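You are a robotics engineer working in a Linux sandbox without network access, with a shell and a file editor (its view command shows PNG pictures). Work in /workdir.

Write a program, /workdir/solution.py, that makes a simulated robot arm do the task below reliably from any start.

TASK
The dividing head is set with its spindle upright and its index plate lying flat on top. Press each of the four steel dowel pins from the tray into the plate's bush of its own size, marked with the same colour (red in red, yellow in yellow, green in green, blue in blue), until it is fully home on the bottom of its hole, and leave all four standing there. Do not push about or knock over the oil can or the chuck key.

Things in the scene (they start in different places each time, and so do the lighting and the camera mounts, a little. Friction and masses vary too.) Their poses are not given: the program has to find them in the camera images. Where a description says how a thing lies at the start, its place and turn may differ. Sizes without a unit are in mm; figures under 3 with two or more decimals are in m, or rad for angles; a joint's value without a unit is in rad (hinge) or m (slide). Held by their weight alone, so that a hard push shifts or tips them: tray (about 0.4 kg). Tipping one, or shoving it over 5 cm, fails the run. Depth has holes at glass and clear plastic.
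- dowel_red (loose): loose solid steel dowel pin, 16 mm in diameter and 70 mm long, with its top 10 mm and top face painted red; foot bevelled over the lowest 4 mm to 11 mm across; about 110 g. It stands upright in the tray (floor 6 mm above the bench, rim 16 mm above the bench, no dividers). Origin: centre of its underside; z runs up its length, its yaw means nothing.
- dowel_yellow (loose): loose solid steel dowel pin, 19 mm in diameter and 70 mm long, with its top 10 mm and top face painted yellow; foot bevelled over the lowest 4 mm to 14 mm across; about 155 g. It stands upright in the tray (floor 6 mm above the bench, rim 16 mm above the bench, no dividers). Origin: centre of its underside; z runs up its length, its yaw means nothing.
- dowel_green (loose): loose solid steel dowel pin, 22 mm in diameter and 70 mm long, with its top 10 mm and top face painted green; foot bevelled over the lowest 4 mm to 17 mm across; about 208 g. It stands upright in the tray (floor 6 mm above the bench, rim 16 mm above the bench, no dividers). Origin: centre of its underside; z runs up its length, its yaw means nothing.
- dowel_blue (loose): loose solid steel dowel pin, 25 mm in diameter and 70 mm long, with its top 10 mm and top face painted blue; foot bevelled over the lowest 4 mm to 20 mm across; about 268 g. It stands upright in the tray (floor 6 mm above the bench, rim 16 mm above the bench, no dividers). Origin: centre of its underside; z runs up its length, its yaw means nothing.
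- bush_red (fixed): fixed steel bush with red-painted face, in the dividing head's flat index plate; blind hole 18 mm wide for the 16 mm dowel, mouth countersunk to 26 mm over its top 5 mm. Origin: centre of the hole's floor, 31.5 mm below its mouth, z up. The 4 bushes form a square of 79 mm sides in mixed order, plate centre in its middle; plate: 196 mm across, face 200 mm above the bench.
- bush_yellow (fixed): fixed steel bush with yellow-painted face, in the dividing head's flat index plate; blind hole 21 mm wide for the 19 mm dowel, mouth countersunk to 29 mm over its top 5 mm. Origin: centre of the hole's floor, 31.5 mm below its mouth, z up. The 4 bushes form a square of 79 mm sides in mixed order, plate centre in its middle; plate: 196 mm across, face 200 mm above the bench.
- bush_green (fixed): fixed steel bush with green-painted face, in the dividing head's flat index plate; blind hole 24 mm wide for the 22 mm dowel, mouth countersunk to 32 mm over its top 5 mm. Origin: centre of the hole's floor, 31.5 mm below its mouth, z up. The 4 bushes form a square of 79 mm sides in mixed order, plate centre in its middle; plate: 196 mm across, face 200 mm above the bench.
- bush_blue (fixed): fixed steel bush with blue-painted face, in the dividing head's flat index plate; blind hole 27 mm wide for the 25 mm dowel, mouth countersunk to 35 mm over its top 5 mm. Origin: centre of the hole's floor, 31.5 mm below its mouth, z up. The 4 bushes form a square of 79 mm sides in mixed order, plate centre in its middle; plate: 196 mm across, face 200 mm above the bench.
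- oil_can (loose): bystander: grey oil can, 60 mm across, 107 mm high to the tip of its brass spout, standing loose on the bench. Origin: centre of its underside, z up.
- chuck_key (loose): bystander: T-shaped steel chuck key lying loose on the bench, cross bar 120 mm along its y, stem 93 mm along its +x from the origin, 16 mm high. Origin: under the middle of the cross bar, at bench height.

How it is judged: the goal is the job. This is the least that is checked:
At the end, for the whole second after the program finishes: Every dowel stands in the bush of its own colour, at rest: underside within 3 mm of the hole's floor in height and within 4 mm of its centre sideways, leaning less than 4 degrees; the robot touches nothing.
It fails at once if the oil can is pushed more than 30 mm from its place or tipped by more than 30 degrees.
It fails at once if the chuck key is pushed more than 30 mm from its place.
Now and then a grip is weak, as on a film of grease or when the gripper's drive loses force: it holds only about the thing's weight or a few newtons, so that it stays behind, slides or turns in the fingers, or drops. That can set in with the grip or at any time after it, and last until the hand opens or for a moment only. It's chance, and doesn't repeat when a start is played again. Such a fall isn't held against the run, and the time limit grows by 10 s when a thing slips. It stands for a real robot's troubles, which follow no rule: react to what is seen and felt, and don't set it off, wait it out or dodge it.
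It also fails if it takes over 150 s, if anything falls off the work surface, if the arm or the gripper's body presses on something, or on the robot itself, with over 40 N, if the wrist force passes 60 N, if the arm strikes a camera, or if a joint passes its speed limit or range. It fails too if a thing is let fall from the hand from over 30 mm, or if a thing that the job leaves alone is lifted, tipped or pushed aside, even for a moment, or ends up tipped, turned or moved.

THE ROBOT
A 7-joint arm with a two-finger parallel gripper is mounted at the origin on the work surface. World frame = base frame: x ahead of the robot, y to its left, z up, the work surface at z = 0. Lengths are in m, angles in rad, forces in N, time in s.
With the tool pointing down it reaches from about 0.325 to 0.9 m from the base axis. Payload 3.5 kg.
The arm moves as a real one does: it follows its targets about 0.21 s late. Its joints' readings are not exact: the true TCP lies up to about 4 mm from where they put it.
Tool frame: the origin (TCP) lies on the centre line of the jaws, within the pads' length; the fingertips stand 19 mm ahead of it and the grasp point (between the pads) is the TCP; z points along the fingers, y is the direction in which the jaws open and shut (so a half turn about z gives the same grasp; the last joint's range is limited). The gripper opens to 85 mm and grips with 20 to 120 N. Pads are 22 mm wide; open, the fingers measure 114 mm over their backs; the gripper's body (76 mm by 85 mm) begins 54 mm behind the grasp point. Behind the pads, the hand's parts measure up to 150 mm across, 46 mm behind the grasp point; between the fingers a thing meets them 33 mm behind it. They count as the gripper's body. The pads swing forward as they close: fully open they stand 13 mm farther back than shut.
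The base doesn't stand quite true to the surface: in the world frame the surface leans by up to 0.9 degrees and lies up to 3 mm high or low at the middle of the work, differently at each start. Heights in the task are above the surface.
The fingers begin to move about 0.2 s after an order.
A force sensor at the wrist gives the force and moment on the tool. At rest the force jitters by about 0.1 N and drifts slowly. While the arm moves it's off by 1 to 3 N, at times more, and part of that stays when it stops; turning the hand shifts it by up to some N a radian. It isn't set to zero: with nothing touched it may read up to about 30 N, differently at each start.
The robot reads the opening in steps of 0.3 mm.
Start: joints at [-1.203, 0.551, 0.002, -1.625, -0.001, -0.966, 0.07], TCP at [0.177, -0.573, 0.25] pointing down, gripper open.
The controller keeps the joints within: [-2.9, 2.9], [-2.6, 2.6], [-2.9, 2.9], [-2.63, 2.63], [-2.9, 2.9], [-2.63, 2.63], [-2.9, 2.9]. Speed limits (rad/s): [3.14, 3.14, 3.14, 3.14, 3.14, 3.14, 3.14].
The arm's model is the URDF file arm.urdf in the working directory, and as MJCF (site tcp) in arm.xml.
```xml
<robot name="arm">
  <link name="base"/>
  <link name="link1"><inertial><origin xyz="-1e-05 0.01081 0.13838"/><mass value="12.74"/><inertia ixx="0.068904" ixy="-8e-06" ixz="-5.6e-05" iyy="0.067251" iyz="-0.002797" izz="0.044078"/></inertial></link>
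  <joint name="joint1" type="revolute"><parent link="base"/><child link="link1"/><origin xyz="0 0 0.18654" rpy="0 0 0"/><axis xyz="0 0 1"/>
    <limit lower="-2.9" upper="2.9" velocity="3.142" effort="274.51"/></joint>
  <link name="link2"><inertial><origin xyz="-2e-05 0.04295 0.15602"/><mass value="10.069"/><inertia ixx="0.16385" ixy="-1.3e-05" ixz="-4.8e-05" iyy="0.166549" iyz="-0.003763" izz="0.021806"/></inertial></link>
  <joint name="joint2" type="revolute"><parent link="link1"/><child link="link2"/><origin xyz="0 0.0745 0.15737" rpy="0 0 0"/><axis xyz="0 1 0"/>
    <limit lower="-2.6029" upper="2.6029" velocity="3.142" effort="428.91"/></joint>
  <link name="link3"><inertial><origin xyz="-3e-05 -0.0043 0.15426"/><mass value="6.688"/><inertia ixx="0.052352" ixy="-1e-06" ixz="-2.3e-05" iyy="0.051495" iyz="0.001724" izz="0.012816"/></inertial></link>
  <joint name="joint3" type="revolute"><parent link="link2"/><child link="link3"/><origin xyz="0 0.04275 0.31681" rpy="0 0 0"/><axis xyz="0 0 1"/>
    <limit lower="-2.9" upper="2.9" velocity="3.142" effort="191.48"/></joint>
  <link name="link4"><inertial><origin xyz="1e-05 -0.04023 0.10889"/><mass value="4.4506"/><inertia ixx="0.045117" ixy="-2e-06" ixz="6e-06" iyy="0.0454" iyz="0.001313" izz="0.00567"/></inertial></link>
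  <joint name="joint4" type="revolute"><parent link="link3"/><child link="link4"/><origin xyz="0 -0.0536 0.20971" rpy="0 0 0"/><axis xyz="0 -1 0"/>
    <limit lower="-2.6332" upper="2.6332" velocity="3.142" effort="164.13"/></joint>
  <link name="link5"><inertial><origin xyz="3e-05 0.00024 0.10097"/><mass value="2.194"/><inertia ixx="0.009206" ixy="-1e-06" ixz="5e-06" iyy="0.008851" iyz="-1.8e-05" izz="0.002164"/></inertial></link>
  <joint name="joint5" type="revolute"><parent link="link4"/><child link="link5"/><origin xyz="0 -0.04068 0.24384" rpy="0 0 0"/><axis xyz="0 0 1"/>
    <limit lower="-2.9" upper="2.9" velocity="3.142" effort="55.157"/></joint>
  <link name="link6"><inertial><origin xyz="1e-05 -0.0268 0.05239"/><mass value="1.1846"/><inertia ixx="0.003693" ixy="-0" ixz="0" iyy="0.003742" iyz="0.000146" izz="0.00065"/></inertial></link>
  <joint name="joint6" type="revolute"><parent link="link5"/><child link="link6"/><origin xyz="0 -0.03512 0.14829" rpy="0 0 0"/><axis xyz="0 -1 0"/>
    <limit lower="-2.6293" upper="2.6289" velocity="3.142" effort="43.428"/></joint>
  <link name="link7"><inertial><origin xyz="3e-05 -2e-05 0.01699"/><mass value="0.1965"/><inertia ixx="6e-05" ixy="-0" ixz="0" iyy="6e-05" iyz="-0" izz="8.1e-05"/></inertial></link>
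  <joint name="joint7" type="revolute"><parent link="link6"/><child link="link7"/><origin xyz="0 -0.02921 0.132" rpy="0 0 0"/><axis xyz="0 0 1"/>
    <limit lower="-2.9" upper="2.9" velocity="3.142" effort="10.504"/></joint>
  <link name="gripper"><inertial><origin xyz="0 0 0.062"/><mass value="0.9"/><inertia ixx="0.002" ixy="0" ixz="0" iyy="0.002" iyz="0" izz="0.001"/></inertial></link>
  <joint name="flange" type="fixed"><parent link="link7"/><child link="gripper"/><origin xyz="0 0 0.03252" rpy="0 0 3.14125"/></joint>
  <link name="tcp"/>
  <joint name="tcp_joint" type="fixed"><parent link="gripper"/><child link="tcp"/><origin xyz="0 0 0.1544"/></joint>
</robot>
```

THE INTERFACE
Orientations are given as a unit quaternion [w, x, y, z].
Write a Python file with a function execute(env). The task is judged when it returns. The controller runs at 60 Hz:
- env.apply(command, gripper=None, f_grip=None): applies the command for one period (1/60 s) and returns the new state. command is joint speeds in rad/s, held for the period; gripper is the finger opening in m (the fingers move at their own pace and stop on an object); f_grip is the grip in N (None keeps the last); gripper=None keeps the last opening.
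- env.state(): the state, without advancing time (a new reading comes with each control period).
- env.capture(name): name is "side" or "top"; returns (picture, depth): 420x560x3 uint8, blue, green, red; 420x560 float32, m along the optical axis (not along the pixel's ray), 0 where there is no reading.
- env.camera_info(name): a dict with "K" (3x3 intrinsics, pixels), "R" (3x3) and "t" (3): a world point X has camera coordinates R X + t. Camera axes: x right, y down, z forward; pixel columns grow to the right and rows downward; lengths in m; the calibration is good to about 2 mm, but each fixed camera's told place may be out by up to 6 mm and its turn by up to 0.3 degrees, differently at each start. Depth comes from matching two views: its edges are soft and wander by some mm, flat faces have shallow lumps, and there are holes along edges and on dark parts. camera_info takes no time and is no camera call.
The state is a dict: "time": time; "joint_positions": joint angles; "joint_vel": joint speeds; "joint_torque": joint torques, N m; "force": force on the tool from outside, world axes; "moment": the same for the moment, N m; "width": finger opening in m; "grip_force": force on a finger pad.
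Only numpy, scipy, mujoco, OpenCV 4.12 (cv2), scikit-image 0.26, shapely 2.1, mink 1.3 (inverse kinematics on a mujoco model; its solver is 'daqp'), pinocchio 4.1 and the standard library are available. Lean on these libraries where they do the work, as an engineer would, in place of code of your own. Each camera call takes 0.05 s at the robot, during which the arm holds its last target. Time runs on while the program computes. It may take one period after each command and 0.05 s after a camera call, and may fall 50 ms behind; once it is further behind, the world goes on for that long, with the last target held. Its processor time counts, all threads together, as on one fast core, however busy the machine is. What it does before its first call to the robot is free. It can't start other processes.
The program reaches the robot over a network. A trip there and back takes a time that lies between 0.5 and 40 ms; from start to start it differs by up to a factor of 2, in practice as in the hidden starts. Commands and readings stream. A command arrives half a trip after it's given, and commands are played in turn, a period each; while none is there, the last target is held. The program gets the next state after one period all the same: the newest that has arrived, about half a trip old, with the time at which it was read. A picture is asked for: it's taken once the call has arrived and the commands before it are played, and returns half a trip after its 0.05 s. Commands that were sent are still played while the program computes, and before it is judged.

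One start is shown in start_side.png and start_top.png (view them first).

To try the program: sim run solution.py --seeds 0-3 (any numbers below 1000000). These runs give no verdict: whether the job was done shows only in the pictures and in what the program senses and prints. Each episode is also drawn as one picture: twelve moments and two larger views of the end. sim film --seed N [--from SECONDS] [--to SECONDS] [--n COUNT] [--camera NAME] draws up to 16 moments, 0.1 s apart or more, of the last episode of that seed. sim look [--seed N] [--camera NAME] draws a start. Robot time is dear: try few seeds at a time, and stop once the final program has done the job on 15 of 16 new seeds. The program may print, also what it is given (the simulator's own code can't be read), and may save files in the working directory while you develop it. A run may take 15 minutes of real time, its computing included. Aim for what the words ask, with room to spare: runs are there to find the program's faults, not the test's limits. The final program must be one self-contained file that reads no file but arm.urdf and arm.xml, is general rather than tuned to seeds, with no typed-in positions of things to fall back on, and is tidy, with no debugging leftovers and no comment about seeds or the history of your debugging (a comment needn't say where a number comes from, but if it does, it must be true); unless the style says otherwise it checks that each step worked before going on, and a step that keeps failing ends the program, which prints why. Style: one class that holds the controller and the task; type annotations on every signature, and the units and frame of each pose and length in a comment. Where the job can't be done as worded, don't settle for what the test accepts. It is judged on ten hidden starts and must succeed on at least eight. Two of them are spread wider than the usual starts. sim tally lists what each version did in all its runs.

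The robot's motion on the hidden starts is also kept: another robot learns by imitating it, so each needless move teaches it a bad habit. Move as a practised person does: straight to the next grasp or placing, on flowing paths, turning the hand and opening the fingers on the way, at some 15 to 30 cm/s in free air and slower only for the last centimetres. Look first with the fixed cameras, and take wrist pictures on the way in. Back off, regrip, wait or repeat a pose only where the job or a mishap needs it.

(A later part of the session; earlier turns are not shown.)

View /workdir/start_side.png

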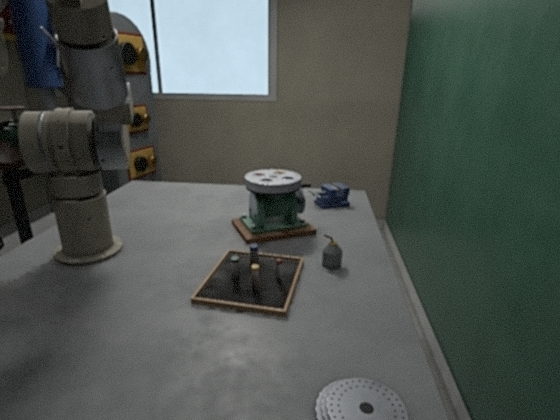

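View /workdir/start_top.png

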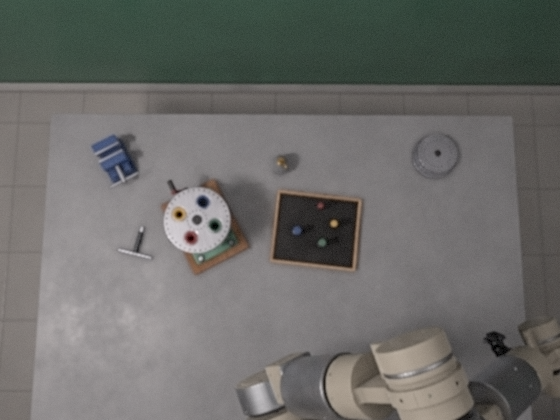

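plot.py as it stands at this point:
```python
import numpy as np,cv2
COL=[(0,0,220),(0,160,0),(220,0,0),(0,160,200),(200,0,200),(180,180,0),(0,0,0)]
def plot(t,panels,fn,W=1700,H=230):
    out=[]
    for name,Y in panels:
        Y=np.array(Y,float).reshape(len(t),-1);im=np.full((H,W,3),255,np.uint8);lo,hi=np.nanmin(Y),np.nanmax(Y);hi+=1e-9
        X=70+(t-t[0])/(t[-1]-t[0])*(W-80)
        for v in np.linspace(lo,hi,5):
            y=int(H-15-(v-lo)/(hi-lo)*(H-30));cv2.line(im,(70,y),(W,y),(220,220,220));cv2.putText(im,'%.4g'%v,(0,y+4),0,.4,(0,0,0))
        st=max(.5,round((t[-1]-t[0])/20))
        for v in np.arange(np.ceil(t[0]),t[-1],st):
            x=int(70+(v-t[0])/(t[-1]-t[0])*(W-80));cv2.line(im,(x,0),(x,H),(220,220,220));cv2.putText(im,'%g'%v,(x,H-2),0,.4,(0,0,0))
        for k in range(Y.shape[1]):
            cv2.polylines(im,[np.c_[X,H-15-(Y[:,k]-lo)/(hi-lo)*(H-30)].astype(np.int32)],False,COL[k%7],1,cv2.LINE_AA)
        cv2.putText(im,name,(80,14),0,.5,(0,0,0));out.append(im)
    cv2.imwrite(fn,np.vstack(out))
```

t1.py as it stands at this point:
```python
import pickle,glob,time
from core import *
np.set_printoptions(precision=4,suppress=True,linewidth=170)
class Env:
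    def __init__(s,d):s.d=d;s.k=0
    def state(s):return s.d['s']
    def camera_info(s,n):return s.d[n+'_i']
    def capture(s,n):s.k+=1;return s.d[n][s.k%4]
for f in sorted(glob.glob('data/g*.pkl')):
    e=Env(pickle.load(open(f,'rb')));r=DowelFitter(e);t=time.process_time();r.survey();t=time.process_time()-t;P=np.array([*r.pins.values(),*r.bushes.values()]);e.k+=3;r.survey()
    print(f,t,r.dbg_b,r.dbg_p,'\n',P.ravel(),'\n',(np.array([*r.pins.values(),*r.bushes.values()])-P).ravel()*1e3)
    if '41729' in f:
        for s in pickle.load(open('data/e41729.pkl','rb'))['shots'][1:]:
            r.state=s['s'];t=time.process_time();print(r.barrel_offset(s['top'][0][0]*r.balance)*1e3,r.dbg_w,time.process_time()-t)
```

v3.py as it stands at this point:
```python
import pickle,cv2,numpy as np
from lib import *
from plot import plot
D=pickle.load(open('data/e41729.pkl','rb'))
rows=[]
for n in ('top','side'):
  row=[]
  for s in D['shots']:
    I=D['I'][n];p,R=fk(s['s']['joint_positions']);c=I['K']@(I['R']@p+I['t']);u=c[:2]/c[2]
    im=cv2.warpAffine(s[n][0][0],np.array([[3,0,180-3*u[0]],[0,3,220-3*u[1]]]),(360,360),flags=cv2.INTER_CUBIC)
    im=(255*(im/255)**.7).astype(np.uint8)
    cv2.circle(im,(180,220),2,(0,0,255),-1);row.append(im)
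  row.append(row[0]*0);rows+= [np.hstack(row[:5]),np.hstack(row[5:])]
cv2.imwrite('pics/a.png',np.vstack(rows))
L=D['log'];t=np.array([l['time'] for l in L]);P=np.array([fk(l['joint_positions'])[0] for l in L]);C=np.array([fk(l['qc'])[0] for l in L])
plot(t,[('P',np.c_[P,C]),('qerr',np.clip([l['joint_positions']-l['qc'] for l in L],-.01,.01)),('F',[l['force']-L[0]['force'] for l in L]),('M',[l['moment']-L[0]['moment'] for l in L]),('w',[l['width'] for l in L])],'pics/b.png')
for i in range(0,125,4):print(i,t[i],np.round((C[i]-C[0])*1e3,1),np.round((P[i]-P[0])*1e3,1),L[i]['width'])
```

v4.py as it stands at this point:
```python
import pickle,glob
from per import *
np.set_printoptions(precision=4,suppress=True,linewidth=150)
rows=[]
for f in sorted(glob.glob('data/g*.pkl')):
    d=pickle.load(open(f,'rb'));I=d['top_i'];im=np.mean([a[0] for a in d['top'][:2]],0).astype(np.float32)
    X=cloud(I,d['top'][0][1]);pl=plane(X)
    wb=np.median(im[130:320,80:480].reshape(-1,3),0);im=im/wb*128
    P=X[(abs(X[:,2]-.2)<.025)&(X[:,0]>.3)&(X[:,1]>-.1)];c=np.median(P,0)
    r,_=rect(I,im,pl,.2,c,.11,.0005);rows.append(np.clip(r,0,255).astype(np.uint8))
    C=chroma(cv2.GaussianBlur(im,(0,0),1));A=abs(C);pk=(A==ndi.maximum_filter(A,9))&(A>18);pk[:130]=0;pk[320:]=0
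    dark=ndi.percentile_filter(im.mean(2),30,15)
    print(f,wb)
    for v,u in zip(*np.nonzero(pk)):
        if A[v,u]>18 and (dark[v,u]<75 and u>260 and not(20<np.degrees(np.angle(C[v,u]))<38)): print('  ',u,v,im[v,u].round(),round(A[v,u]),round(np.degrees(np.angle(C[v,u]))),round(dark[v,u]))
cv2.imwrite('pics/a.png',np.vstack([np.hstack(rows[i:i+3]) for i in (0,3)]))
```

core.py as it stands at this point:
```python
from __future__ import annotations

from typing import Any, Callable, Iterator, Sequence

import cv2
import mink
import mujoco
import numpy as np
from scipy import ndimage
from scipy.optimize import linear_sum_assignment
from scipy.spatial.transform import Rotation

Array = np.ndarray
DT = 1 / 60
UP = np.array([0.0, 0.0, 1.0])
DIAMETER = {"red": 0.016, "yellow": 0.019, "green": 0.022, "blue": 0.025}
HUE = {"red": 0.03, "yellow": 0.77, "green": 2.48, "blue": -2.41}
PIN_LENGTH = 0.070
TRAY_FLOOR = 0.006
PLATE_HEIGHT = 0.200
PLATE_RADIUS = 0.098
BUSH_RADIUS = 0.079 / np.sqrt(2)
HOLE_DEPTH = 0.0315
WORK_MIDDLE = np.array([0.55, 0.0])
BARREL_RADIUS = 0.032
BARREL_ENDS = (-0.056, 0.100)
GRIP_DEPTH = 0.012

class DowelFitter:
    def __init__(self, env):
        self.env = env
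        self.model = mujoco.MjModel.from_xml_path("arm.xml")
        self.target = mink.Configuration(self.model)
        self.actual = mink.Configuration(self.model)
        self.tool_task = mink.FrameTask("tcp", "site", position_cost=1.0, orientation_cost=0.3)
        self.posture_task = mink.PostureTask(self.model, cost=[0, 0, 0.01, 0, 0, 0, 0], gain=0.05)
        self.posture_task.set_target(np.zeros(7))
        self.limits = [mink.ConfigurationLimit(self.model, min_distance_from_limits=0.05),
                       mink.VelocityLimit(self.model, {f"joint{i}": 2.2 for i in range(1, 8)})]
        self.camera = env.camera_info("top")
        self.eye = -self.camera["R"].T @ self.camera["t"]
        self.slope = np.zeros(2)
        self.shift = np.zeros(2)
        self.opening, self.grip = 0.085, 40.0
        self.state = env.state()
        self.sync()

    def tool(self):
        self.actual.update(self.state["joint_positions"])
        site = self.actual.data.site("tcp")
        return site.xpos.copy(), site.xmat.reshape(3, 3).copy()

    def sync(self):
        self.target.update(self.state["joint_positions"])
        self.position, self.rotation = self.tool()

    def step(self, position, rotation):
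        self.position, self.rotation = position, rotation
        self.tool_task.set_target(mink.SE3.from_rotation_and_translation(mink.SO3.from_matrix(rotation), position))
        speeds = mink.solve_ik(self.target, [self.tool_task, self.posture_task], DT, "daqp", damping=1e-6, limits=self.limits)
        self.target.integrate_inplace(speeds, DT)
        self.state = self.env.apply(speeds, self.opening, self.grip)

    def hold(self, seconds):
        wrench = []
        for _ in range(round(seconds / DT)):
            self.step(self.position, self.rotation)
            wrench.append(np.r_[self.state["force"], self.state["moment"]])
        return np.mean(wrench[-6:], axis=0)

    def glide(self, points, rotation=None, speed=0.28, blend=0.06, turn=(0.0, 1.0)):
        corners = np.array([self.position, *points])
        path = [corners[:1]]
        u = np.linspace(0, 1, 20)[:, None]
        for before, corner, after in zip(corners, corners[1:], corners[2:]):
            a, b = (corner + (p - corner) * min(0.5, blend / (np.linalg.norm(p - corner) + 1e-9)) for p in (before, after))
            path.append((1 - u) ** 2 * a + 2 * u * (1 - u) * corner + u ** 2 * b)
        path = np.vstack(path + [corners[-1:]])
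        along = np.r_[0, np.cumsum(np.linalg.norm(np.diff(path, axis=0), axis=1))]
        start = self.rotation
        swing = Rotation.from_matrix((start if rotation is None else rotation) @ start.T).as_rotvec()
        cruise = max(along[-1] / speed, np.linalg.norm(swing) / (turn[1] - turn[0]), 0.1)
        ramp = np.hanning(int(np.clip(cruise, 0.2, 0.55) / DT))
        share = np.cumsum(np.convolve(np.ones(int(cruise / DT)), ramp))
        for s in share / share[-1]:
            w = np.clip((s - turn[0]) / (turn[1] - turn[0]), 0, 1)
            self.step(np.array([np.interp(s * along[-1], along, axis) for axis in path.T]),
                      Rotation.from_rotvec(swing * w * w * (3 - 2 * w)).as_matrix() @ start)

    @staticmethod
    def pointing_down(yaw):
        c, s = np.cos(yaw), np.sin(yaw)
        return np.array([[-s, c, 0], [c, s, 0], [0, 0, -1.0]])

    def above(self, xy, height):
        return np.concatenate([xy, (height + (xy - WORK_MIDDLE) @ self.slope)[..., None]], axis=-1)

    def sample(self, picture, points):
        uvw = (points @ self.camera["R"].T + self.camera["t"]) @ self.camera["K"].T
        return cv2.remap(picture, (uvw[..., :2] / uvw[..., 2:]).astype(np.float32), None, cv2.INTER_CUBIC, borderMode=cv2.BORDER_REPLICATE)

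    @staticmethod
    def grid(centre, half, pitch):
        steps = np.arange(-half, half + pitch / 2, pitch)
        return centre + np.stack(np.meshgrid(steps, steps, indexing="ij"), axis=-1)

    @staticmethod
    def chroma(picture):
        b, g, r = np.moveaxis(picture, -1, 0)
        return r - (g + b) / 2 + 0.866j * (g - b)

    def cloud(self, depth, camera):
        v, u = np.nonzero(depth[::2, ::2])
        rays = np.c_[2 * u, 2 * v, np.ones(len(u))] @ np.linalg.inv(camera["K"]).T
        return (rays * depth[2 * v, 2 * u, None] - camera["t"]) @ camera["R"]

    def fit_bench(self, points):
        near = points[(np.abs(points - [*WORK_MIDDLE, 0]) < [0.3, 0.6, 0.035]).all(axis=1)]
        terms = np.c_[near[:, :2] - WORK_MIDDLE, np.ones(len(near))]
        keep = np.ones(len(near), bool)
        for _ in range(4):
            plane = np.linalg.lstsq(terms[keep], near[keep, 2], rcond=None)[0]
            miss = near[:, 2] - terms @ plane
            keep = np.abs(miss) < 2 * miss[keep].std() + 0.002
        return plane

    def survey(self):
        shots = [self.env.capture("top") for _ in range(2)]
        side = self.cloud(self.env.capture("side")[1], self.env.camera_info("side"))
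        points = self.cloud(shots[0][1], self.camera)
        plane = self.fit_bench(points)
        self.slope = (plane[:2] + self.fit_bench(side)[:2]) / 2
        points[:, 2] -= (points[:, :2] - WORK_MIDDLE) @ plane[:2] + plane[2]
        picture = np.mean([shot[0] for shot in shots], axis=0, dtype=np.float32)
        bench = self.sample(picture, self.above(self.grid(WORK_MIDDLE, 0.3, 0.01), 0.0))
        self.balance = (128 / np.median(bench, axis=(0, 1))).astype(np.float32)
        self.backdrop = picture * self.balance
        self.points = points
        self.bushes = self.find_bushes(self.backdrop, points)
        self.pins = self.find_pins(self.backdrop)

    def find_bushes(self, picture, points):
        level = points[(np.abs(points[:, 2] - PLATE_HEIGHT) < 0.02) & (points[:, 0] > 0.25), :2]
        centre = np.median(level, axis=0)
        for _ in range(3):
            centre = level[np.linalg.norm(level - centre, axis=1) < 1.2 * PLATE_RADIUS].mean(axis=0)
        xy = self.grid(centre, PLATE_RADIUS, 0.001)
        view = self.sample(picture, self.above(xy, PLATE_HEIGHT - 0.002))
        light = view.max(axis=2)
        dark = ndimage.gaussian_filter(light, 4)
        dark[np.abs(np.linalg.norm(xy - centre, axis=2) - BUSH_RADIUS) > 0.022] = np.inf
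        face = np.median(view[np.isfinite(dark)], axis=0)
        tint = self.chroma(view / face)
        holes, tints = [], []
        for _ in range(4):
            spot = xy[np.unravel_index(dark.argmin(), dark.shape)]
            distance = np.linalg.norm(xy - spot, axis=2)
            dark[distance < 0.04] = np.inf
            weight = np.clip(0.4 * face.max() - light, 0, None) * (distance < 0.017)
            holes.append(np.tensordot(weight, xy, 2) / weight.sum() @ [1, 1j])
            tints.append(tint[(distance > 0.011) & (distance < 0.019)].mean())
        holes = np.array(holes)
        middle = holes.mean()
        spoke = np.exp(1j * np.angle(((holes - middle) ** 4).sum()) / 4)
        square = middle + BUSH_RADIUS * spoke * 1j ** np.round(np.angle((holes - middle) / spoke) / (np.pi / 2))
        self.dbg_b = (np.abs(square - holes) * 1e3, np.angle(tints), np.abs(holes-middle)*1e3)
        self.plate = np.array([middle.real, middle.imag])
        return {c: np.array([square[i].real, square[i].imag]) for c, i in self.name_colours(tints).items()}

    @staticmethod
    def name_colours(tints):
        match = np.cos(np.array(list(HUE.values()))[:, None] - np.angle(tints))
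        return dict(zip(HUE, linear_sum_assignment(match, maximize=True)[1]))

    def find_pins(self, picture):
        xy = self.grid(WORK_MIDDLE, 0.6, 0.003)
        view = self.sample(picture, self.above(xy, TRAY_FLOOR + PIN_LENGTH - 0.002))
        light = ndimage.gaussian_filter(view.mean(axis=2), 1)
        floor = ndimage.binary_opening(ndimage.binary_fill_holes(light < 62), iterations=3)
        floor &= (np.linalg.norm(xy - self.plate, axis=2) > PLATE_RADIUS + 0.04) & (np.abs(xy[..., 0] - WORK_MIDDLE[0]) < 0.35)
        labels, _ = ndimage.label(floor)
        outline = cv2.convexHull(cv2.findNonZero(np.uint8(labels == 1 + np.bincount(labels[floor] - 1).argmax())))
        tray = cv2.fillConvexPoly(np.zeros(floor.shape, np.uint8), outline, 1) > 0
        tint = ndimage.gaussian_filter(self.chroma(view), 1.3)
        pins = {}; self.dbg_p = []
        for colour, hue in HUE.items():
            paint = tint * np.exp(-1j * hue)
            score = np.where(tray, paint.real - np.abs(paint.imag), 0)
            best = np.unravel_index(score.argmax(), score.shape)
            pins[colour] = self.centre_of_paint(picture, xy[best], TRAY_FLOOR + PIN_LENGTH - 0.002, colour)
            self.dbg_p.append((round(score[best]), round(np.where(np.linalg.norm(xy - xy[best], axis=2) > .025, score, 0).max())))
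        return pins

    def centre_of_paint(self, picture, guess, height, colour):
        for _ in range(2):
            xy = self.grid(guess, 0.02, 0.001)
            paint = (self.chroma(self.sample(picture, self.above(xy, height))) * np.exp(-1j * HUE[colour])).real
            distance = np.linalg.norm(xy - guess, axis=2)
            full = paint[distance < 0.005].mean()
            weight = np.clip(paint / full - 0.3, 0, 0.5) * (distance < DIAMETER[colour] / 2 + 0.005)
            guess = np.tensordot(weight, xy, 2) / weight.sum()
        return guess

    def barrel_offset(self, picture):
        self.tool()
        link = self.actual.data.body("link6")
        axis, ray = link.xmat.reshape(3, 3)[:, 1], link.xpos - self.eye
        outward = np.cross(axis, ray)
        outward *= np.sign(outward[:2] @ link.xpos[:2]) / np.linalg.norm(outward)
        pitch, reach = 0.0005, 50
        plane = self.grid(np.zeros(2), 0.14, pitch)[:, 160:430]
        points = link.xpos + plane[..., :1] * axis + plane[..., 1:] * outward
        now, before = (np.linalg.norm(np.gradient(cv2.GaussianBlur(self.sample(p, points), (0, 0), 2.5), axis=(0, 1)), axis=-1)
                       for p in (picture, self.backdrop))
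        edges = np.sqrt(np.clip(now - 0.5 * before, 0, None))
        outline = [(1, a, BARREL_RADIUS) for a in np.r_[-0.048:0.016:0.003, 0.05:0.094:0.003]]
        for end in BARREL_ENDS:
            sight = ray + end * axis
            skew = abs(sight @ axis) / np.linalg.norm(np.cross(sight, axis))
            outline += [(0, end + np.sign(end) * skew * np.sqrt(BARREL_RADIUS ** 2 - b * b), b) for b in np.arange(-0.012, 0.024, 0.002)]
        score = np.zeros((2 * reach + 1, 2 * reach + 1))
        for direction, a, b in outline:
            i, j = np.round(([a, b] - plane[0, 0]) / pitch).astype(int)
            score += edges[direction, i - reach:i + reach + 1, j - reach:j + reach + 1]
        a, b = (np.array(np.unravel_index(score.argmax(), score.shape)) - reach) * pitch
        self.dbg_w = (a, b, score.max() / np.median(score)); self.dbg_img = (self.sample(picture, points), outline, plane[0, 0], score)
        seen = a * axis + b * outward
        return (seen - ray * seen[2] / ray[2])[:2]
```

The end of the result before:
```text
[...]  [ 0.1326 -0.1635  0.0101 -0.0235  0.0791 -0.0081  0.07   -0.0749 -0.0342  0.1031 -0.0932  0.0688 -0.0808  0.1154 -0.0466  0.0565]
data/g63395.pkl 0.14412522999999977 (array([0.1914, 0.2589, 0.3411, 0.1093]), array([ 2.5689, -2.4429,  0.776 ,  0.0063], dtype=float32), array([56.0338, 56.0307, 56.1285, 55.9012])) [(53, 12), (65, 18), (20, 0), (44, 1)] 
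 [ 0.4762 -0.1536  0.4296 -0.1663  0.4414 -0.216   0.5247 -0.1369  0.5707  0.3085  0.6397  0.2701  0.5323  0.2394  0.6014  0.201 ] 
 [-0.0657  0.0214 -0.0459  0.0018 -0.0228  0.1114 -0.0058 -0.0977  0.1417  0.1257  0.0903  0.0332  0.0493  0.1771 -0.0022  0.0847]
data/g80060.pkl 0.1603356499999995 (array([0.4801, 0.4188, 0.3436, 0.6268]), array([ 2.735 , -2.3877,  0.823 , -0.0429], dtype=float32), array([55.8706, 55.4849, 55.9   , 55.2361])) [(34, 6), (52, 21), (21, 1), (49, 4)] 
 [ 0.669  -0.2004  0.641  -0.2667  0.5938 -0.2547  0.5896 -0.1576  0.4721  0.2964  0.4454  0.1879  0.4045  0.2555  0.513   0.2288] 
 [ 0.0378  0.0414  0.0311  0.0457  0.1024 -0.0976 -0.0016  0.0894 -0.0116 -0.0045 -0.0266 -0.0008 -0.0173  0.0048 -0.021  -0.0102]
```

```bash
cd /workdir; cat > t2.py <<'E'
exec(open('t1.py').read().split('for f in')[0])
from plot import plot
r=DowelFitter(Env(pickle.load(open('data/g41729.pkl','rb'))));r.survey()
L=[];C=[];ims=[];La=[];Ca=[]
for s in pickle.load(open('data/e41729.pkl','rb'))['shots'][1:8]:
    r.state=s['s'];r.barrel_offset(s['top'][0][0]*r.balance);im,o,p0,sc=r.dbg_img
    x=im[190:260].mean(0);L.append(x.mean(1));C.append((x[:,2]-x[:,0]))
    x=im[:,150:190].mean(1);La.append(x.mean(1));Ca.append((x[:,2]-x[:,0]))
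    ims.append(np.clip((im[...,2]-im[...,0]).T*6+40,0,255).astype(np.uint8))
plot((p0[1]+np.arange(270)*.0005)[140:]*1e3,[('L',np.array(L).T[140:]),('C',np.array(C).T[140:])],'pics/b.png')
plot((p0[0]+np.arange(561)*.0005)[120:]*1e3,[('L',np.array(La).T[120:]),('C',np.array(Ca).T[120:])],'pics/c.png')
cv2.imwrite('pics/a.png',np.vstack([cv2.imread('pics/b.png'),cv2.imread('pics/c.png'),cv2.resize(cv2.cvtColor(np.hstack(ims[::2]),8),(1700,205))]))
E
python t2.py
```

View /workdir/pics/a.png

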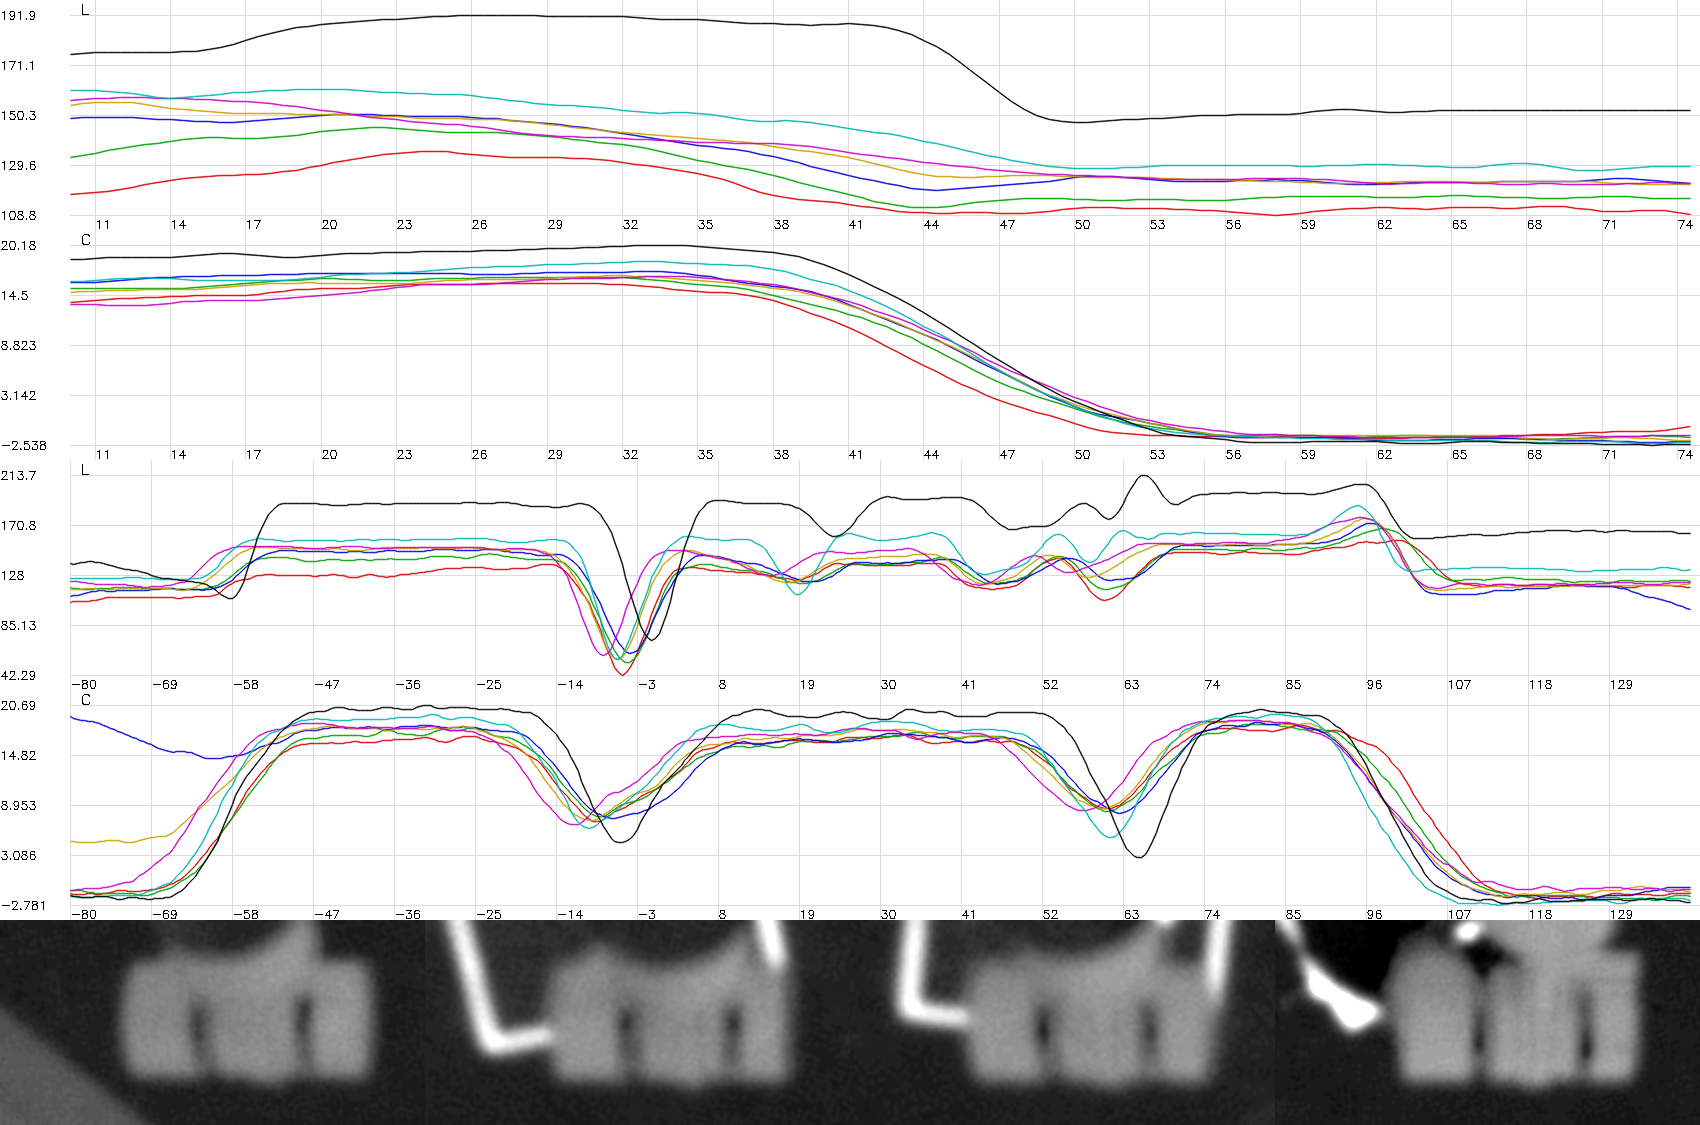

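```bash
cd /workdir; python - <<'E'
s=open('core.py').read()
i=s.index("        pitch, reach = 0.0005, 50")
s=s[:i]+'''        skews = [abs(sight @ axis) / np.linalg.norm(np.cross(sight, axis)) for sight in (ray + end * axis for end in BARREL_ENDS)]
        a, b = np.meshgrid(np.r_[-0.08:-0.02:0.002, 0.004:0.02:0.002, 0.074:0.125:0.002], np.arange(-0.005, 0.052, 0.002))
        seen, beige = np.zeros(3), 18.0
        for _ in range(2):
            points = link.xpos + seen + a[..., None] * axis + b[..., None] * outward
            now, before = (self.sample(p, points) @ [-1, 0, 1] for p in (picture, self.backdrop))

            def misfit(x: Array) -> Array:
                along, across = a - x[0] / 1000, b - x[1] / 1000
                bulge = np.sqrt(np.clip(BARREL_RADIUS ** 2 - across ** 2, 0, None))
                inside = [BARREL_RADIUS - across, along - BARREL_ENDS[0] + skews[0] * bulge, BARREL_ENDS[1] + skews[1] * bulge - along]
                cover = ndtr(np.array(inside) / 0.0045).prod(axis=0)
                return (cover * x[2] + (1 - cover) * before - now).ravel()

            fit = least_squares(misfit, [0, 0, beige], loss="soft_l1", f_scale=2.0, xtol=1e-3)
            seen, beige = seen + (fit.x[0] * axis + fit.x[1] * outward) / 1000, fit.x[2]
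        self.dbg_w = np.round([seen @ axis * 1e3, seen @ outward * 1e3, beige, np.median(np.abs(fit.fun)), *fit.x[:2]], 2)
        return (seen - ray * seen[2] / ray[2])[:2]
'''
s=s.replace("import linear_sum_assignment","import least_squares, linear_sum_assignment\nfrom scipy.special import ndtr")
open('core.py','w').write(s)
E
python t1.py | head -12
cat core.py > ex2.py; cat >> ex2.py <<'E'
import pickle
class X(DowelFitter):
    log=[]
    def step(s,p,R):
        super().step(p,R);s.log.append(dict(s.state,pc=p.copy(),p=s.tool()[0],qc=s.target.q))
    def push(s,d,lim,v=.008,mx=.05):
        d=np.array(d,float);w0=s.hold(.3);p0=s.position.copy()
        for i in range(int(mx/v*60)):
            s.step(s.position+d*v/60,s.rotation)
            if np.linalg.norm(s.state['force']-w0[:3])>lim:break
        w=s.hold(.7)-w0;print('push',d,round(s.state['time'],2),'cmd',np.round(s.position*1e3,1),'act',np.round(s.tool()[0]*1e3,1),np.round(w,3),s.state['width'],s.state['grip_force']);return p0
def execute(env):
    r=X(env);r.survey();shots=[]
    c='yellow';pin=r.pins[c];print(r.pins,r.bushes,r.slope)
    R=r.pointing_down(-1.9);r.opening=.047
    r.glide([r.above(pin,.125)],R);r.hold(.45);im=env.capture('top')[0];r.state=env.state();o=r.barrel_offset(im*r.balance);print(o,r.dbg_w,r.position-r.tool()[0]);r.sync()
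    r.shift=-1.15*o;g=r.above(pin+r.shift,.064)
    r.glide([g+UP*.04,g],R,speed=.12);r.hold(.2);r.opening=0;r.hold(.8);print(r.state)
    h=r.above(r.bushes[c]+r.shift,.2+.058);f=r.above(r.plate*.5+.5*r.bushes[c]+r.shift+np.array([0,0]),.2+.058)
    f=h+np.r_[(r.bushes[c]-r.plate)/.056*.031,0]
    r.glide([g+UP*.25,f+UP*.06,f+UP*.012]);r.hold(.3);shots.append(env.capture('side')[0])
    p=r.push([0,0,-1],6);r.glide([p]);r.glide([h+UP*.006]);r.hold(.3)
    r.push([0,0,-1],5,mx=.022)
    for d in (R[:,0],-R[:,0],R[:,1],-R[:,1]):
        p=r.push(d,3,v=.004,mx=.008);r.glide([p]);r.hold(.2)
    r.push([0,0,-1],6,mx=.03)
    r.opening=.045;r.hold(.6);r.glide([r.position+UP*.08]);r.hold(.3)
    pickle.dump(dict(log=r.log,shots=shots),open('data/x2.pkl','wb'))
E
sim run ex2.py --seeds 2
cat > p2.py <<'E'
import pickle,numpy as np,sys
from plot import plot
L=pickle.load(open(sys.argv[1],'rb'))['log'];L=[l for l in L if float(sys.argv[2])<l['time']<float(sys.argv[3])];A=lambda k:np.array([l[k] for l in L]);t=A('time')
c=np.median(A('p'),0)
plot(t,[('xy',np.clip(np.c_[A('p')-c,A('pc')-c][:,[0,1,3,4]]*1e3,-15,15)),('z',np.c_[A('p')[:,2],A('pc')[:,2]]*1e3),('F',A('force')-A('force')[0]),('M',A('moment')-A('moment')[0]),('w,g',np.c_[A('width')*1e3,A('grip_force')])],'pics/b.png')
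E
python p2.py data/x2.pkl 7 60
```

View /workdir/pics/b.png

```text
data/g41729.pkl 0.17897206999999993 (array([0.3073, 0.4465, 0.0546, 0.3106]), array([ 2.5203, -2.3558,  0.6643,  0.0075], dtype=float32), array([55.6169, 55.9929, 55.9122, 56.0243])) [(47, 11), (54, 19), (16, 1), (41, 2)] 
 [ 0.5239 -0.2523  0.531  -0.1832  0.4721 -0.2311  0.4891 -0.3042  0.4748  0.229   0.4382  0.159   0.5082  0.1224  0.5448  0.1924] 
 [ 0.0066  0.0015  0.0207  0.0346  0.1251  0.2129  0.1456 -0.0801 -0.0932  0.2431 -0.1116  0.2527 -0.1213  0.2343 -0.1029  0.2247]
[ 9.852  -7.2881] [ 3.19 11.36 16.14  0.6  -0.01  0.03] 0.022237260000000036
[11.9792 -5.7266] [ 2.29 12.67 16.39  0.69 -0.07 -0.03] 0.015377610000000042
[12.5657 -5.1565] [ 0.3  13.21 17.19  0.7  -0.04 -0.14] 0.01767262000000014
[13.5537 -3.2111] [ 0.16 13.64 17.21  0.71 -0.35 -0.02] 0.019082419999999933
[14.2621 -1.0845] [ 0.08 14.09 17.31  0.63 -0.28  0.06] 0.018176839999999972
[13.8953 -1.6687] [-1.04 13.67 18.23  0.62  0.12 -0.12] 0.02146075000000014
[14.4256  4.1038] [-3.83 14.3  18.83  0.73  0.58 -0.13] 0.018550850000000008
[14.4765  3.92  ] [-4.03 14.25 18.88  0.74  0.6  -0.13] 0.019821059999999946
data/g55308.pkl 0.15271068 (array([0.3281, 0.3003, 0.5976, 0.3189]), array([ 2.5987, -2.3879,  0.8325, -0.0111], dtype=float32), array([56.1022, 55.9446, 56.459 , 56.173 ])) [(38, 13), (60, 15), (14, 0), (41, 1)] 
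seed 2: ran (28.82 s, 0.09 s of it while the program computed)
  peaks (forces smoothed over 0.04 s; joint_speed as a share of its limit): {'wrist_N': 19.01, 'joint_speed': 0.21}
  printed:
    {'red': array([ 0.52394292, -0.25232469]), 'yellow': array([ 0.53099174, -0.18322173]), 'green': array([ 0.4721545 , -0.23102435]), 'blue': array([ 0.48922619, -0.30430517])} {'red': array([0.47475498, 0.22917925]), 'yellow': array([0.43810646, 0.15919435]), 'green': array([0.50809135, 0.12254583]), 'blue': array([0.54473987, 0.19253073])} [0.00663142 0.01085444]
    [ 0.01348256 -0.00459944] [-0.63 13.96 16.86  0.83  0.02 -0.09] [-0.00271217  0.00256154 -0.0017391 ]
    {'time': 5.425, 'joint_positions': array([-2.55290969e-01,  7.54991074e-01, -9.84025005e-05, -1.90059868e+00,
            1.29995888e-04, -4.85944039e-01,  7.30759684e-02]), 'joint_vel': array([-0.00200325,  0.00295961,  0.00188576, -0.00216287,  0.00022128,
           -0.00164063,  0.00093119]), 'joint_torque': array([-1.03681079e+00, -6.76380768e+01, -3.84924125e+00,  7.67480702e+00,
            1.53438857e-02,  5.04689009e-01, -9.44189461e-02]), 'force': array([-0.20449321, -0.82739268, -5.04348358]), 'moment': array([ 0.09776937, -0.07881108, -0.00371305]), 'grip_force': 23.063222765922546, 'width': 0.018105000000000003}
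    push [ 0.  0. -1.] 12.06 cmd [393.1 155.3 250.8] act [393.3 155.7 252. ] [-4.7550e+00  3.2200e-01  2.0328e+01  2.0000e-02  8.1400e-01 -1.1000e-02] 0.01785 42.359797954559326
    push [ 0.  0. -1.] 16.31 cmd [422.6 164.5 245.9] act [422.  163.5 246. ] [-1.98  -6.32   7.814 -1.573  0.357 -0.049] 0.01785 41.32185995578766
    push [ 0.94630009 -0.32328957  0.        ] 17.99 cmd [425.2 163.6 245.9] act [422.8 162.5 245. ] [-3.041  1.981 -2.15   0.544  0.73   0.023] 0.01785 41.173147559165955
    push [-0.94630009  0.32328957 -0.        ] 20.14 cmd [420.1 165.3 245.9] act [420.9 163.4 245.5] [ 3.1   -2.49   0.429 -0.561 -0.701 -0.019] 0.01785 41.038877964019775
    push [-0.32328957 -0.94630009  0.        ] 22.14 cmd [421.9 162.5 245.9] act [421.9 162.9 245.7] [ 1.155  2.664 -4.532  0.68  -0.192  0.009] 0.01785 40.696996450424194
    push [ 0.32328957  0.94630009 -0.        ] 24.12 cmd [423.2 166.4 245.9] act [422.  163.8 245.9] [-0.453 -4.579  2.833 -1.118  0.058 -0.041] 0.01785 41.49830639362335
    push [ 0.  0. -1.] 26.04 cmd [422.6 164.5 242.4] act [421.3 162.7 242.5] [ 0.528 -2.437 -4.565 -0.605 -0.053 -0.006] 0.01785 41.13511025905609
seed 2 drawn, picture: /workdir/pics/film_8_2.png
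1 run
```

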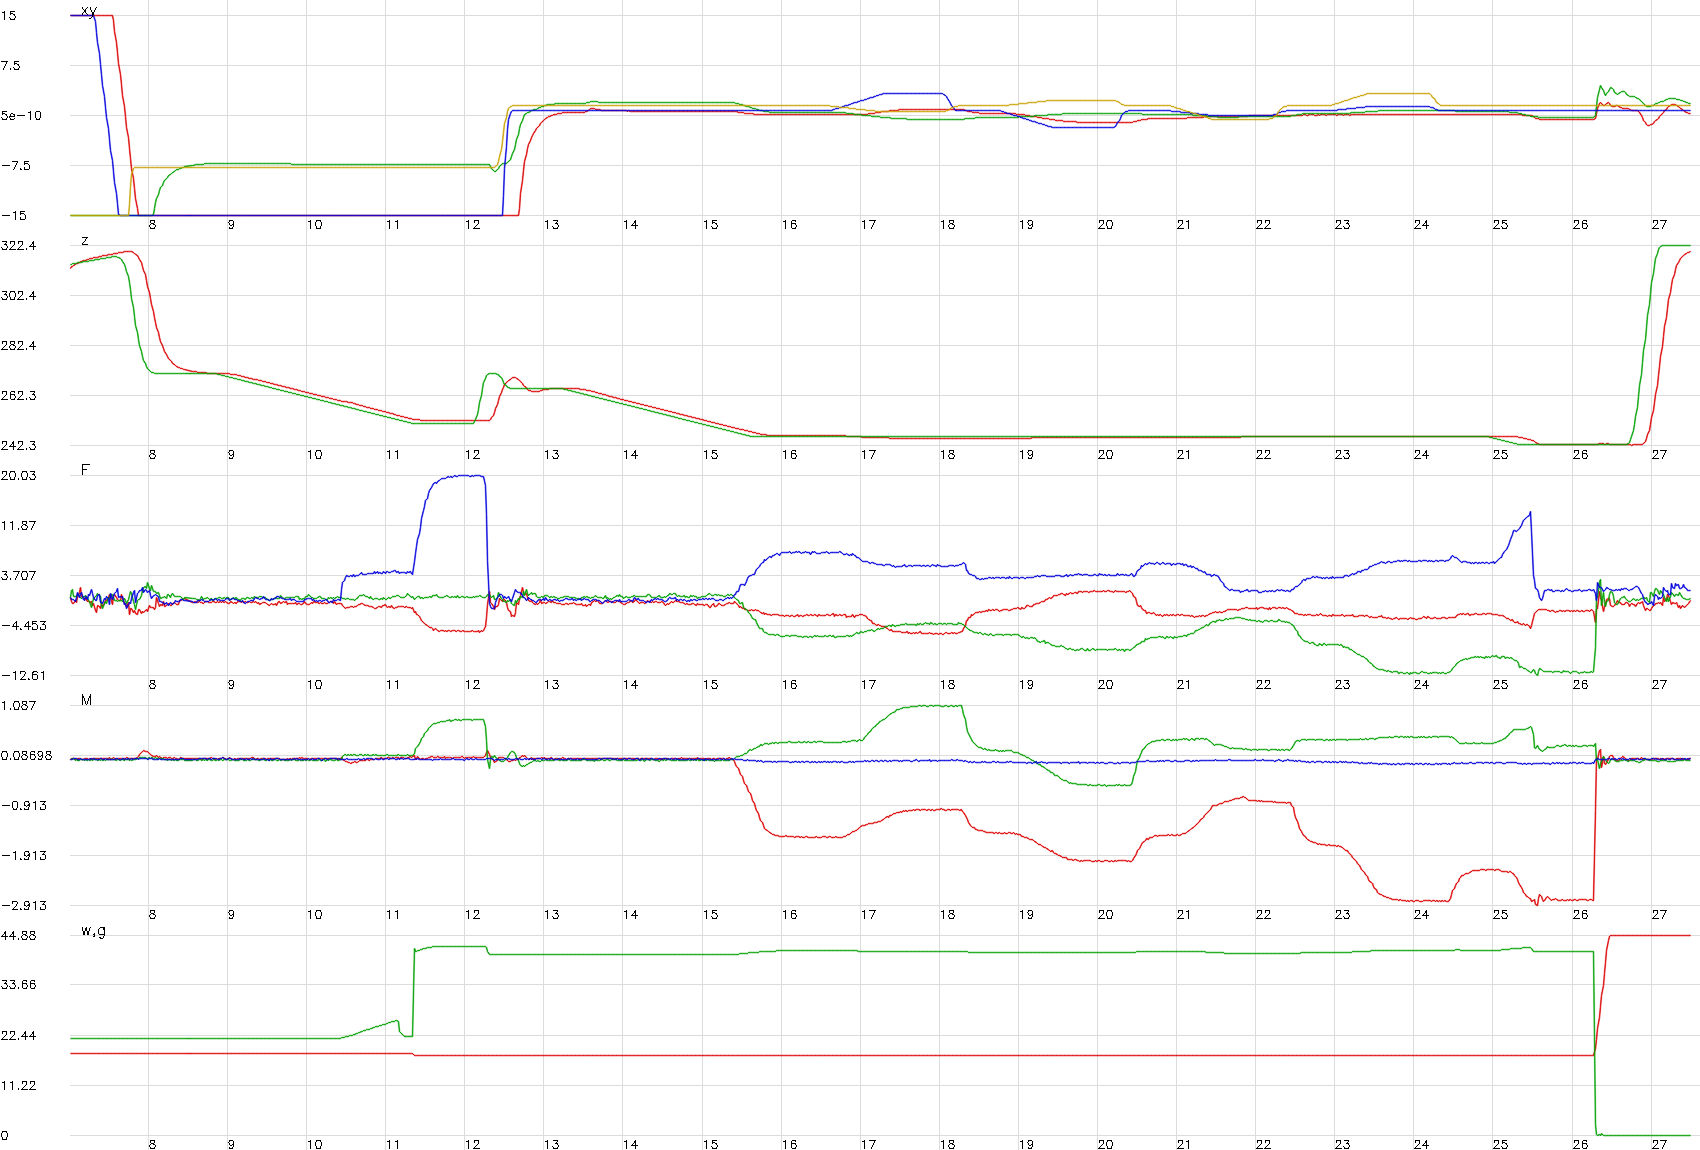

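```bash
cd /workdir; python p2.py data/x2.pkl 2.5 8.5; python - <<'E'
import pickle,numpy as np
L=pickle.load(open('data/x2.pkl','rb'))['log']
for l in L:
    if 4.8<l['time']<5.3 or 11.25<l['time']<11.7: print(l['time'],round(l['width']*1e3,1),round(l['grip_force'],1),l['force'].round(1),(l['p'][2]*1e3).round(2),(l['pc'][2]*1e3).round(2))
E
```

View /workdir/pics/b.png

```text
4.8083 46.9 0.0 [ 0.3 -0.6 -7.9] 62.25 61.84
4.825 46.9 0.0 [ 0.2 -0.7 -7.8] 62.21 61.84
4.8417 46.9 0.0 [ 0.2 -0.6 -7.6] 62.16 61.84
4.8583 46.9 0.0 [ 0.4 -0.9 -7.8] 62.13 61.84
4.875 45.6 0.0 [ 0.4 -1.1 -7.6] 62.09 61.84
4.8917 43.4 0.0 [ 0.2 -1.2 -7.7] 62.05 61.84
4.9083 41.1 0.0 [ 0.2 -1.  -7.8] 62.02 61.84
4.925 38.8 0.0 [ 0.  -1.1 -7.7] 61.98 61.84
4.9417 36.2 0.0 [ 0.2 -1.  -7.6] 61.95 61.84
4.9583 33.7 0.0 [-0. -1. -8.] 61.92 61.84
4.975 31.1 0.0 [-0.  -1.1 -7.9] 61.9 61.84
4.9917 28.8 0.0 [ 0.  -0.9 -7.9] 61.87 61.84
5.0083 26.3 0.0 [ 0.2 -1.1 -7.8] 61.85 61.84
5.025 23.7 0.0 [ 0.3 -1.1 -7.8] 61.83 61.84
5.0417 21.2 0.0 [-0.1 -1.  -7.9] 61.82 61.84
5.0583 18.9 6.0 [-0.  -0.9 -6.8] 61.82 61.84
5.075 17.9 39.3 [-0.   0.9 -4.3] 61.89 61.84
5.0917 17.9 39.0 [ 0.5 -0.7 -7.5] 61.96 61.84
5.1083 17.9 39.0 [ 0.4 -1.4 -7. ] 61.95 61.84
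5.125 17.9 39.4 [-0.1 -1.4 -4.2] 61.91 61.84
5.1417 17.9 39.4 [-0.2 -1.2 -3.9] 61.9 61.84
5.1583 17.9 39.4 [-0.2 -0.9 -4.8] 61.91 61.84
5.175 17.9 39.3 [ 0.1 -0.4 -4.9] 61.92 61.84
5.1917 17.9 39.3 [ 0.3 -0.3 -4.7] 61.91 61.84
5.2083 17.9 39.3 [-0.1 -0.8 -4.7] 61.92 61.84
5.225 17.9 39.2 [-0.2 -1.  -5.1] 61.92 61.84
5.2417 17.9 39.3 [-0.2 -1.2 -4.9] 61.92 61.84
5.2583 17.9 39.1 [ 0.1 -1.4 -6.3] 61.9 61.84
5.275 17.9 39.6 [-0.1 -1.4 -4.6] 61.87 61.84
5.2917 17.9 39.6 [-0.2 -0.8 -4.2] 61.85 61.84
11.2583 18.4 22.1 [-0.6 -0.8 -5.2] 253.35 251.61
11.275 18.4 22.1 [-0.8 -0.4 -4.8] 253.22 251.47
11.2917 18.4 22.1 [-0.8 -0.6 -5. ] 253.08 251.34
11.3083 18.4 22.1 [-0.8 -0.9 -4.9] 252.96 251.21
11.325 18.4 22.1 [-1.  -1.  -5.2] 252.81 251.07
11.3417 18.4 22.1 [-0.9 -0.9 -5.4] 252.68 250.94
11.3583 17.9 41.9 [-1.6 -1.4 -3.3] 252.57 250.81
11.375 17.9 41.2 [-1.5 -1.2 -2. ] 252.52 250.81
11.3917 17.9 41.2 [-1.9 -1.1 -0.8] 252.47 250.81
11.4083 17.9 41.3 [-1.9 -0.9  0.4] 252.43 250.81
11.425 17.9 41.4 [-2.3 -0.9  1.3] 252.37 250.81
11.4417 17.9 41.6 [-2.6 -1.2  2.3] 252.32 250.81
11.4583 17.9 41.7 [-2.9 -1.   3.8] 252.28 250.81
11.475 17.9 41.8 [-3.3 -1.2  5.1] 252.24 250.81
11.4917 17.9 41.9 [-3.5 -1.1  5.7] 252.2 250.81
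11.5083 17.9 42.0 [-3.6 -1.1  6.6] 252.18 250.81
11.525 17.9 42.0 [-3.7 -1.   7.1] 252.15 250.81
11.5417 17.9 42.1 [-3.8 -1.   7.9] 252.13 250.81
11.5583 17.9 42.1 [-4.1 -0.8  8.4] 252.12 250.81
11.575 17.9 42.2 [-4.1 -1.   8.8] 252.1 250.81
11.5917 17.9 42.2 [-4.3 -0.8  9.1] 252.09 250.81
11.6083 17.9 42.2 [-4.5 -0.6  9.5] 252.07 250.81
11.625 17.9 42.3 [-4.2 -0.7  9.6] 252.06 250.81
11.6417 17.9 42.3 [-4.5 -0.6  9.5] 252.05 250.81
11.6583 17.9 42.3 [-4.6 -0.8  9.9] 252.03 250.81
11.675 17.9 42.3 [-4.8 -1.   9.9] 252.02 250.81
11.6917 17.9 42.3 [-4.6 -1.1 10.2] 252.01 250.81
```

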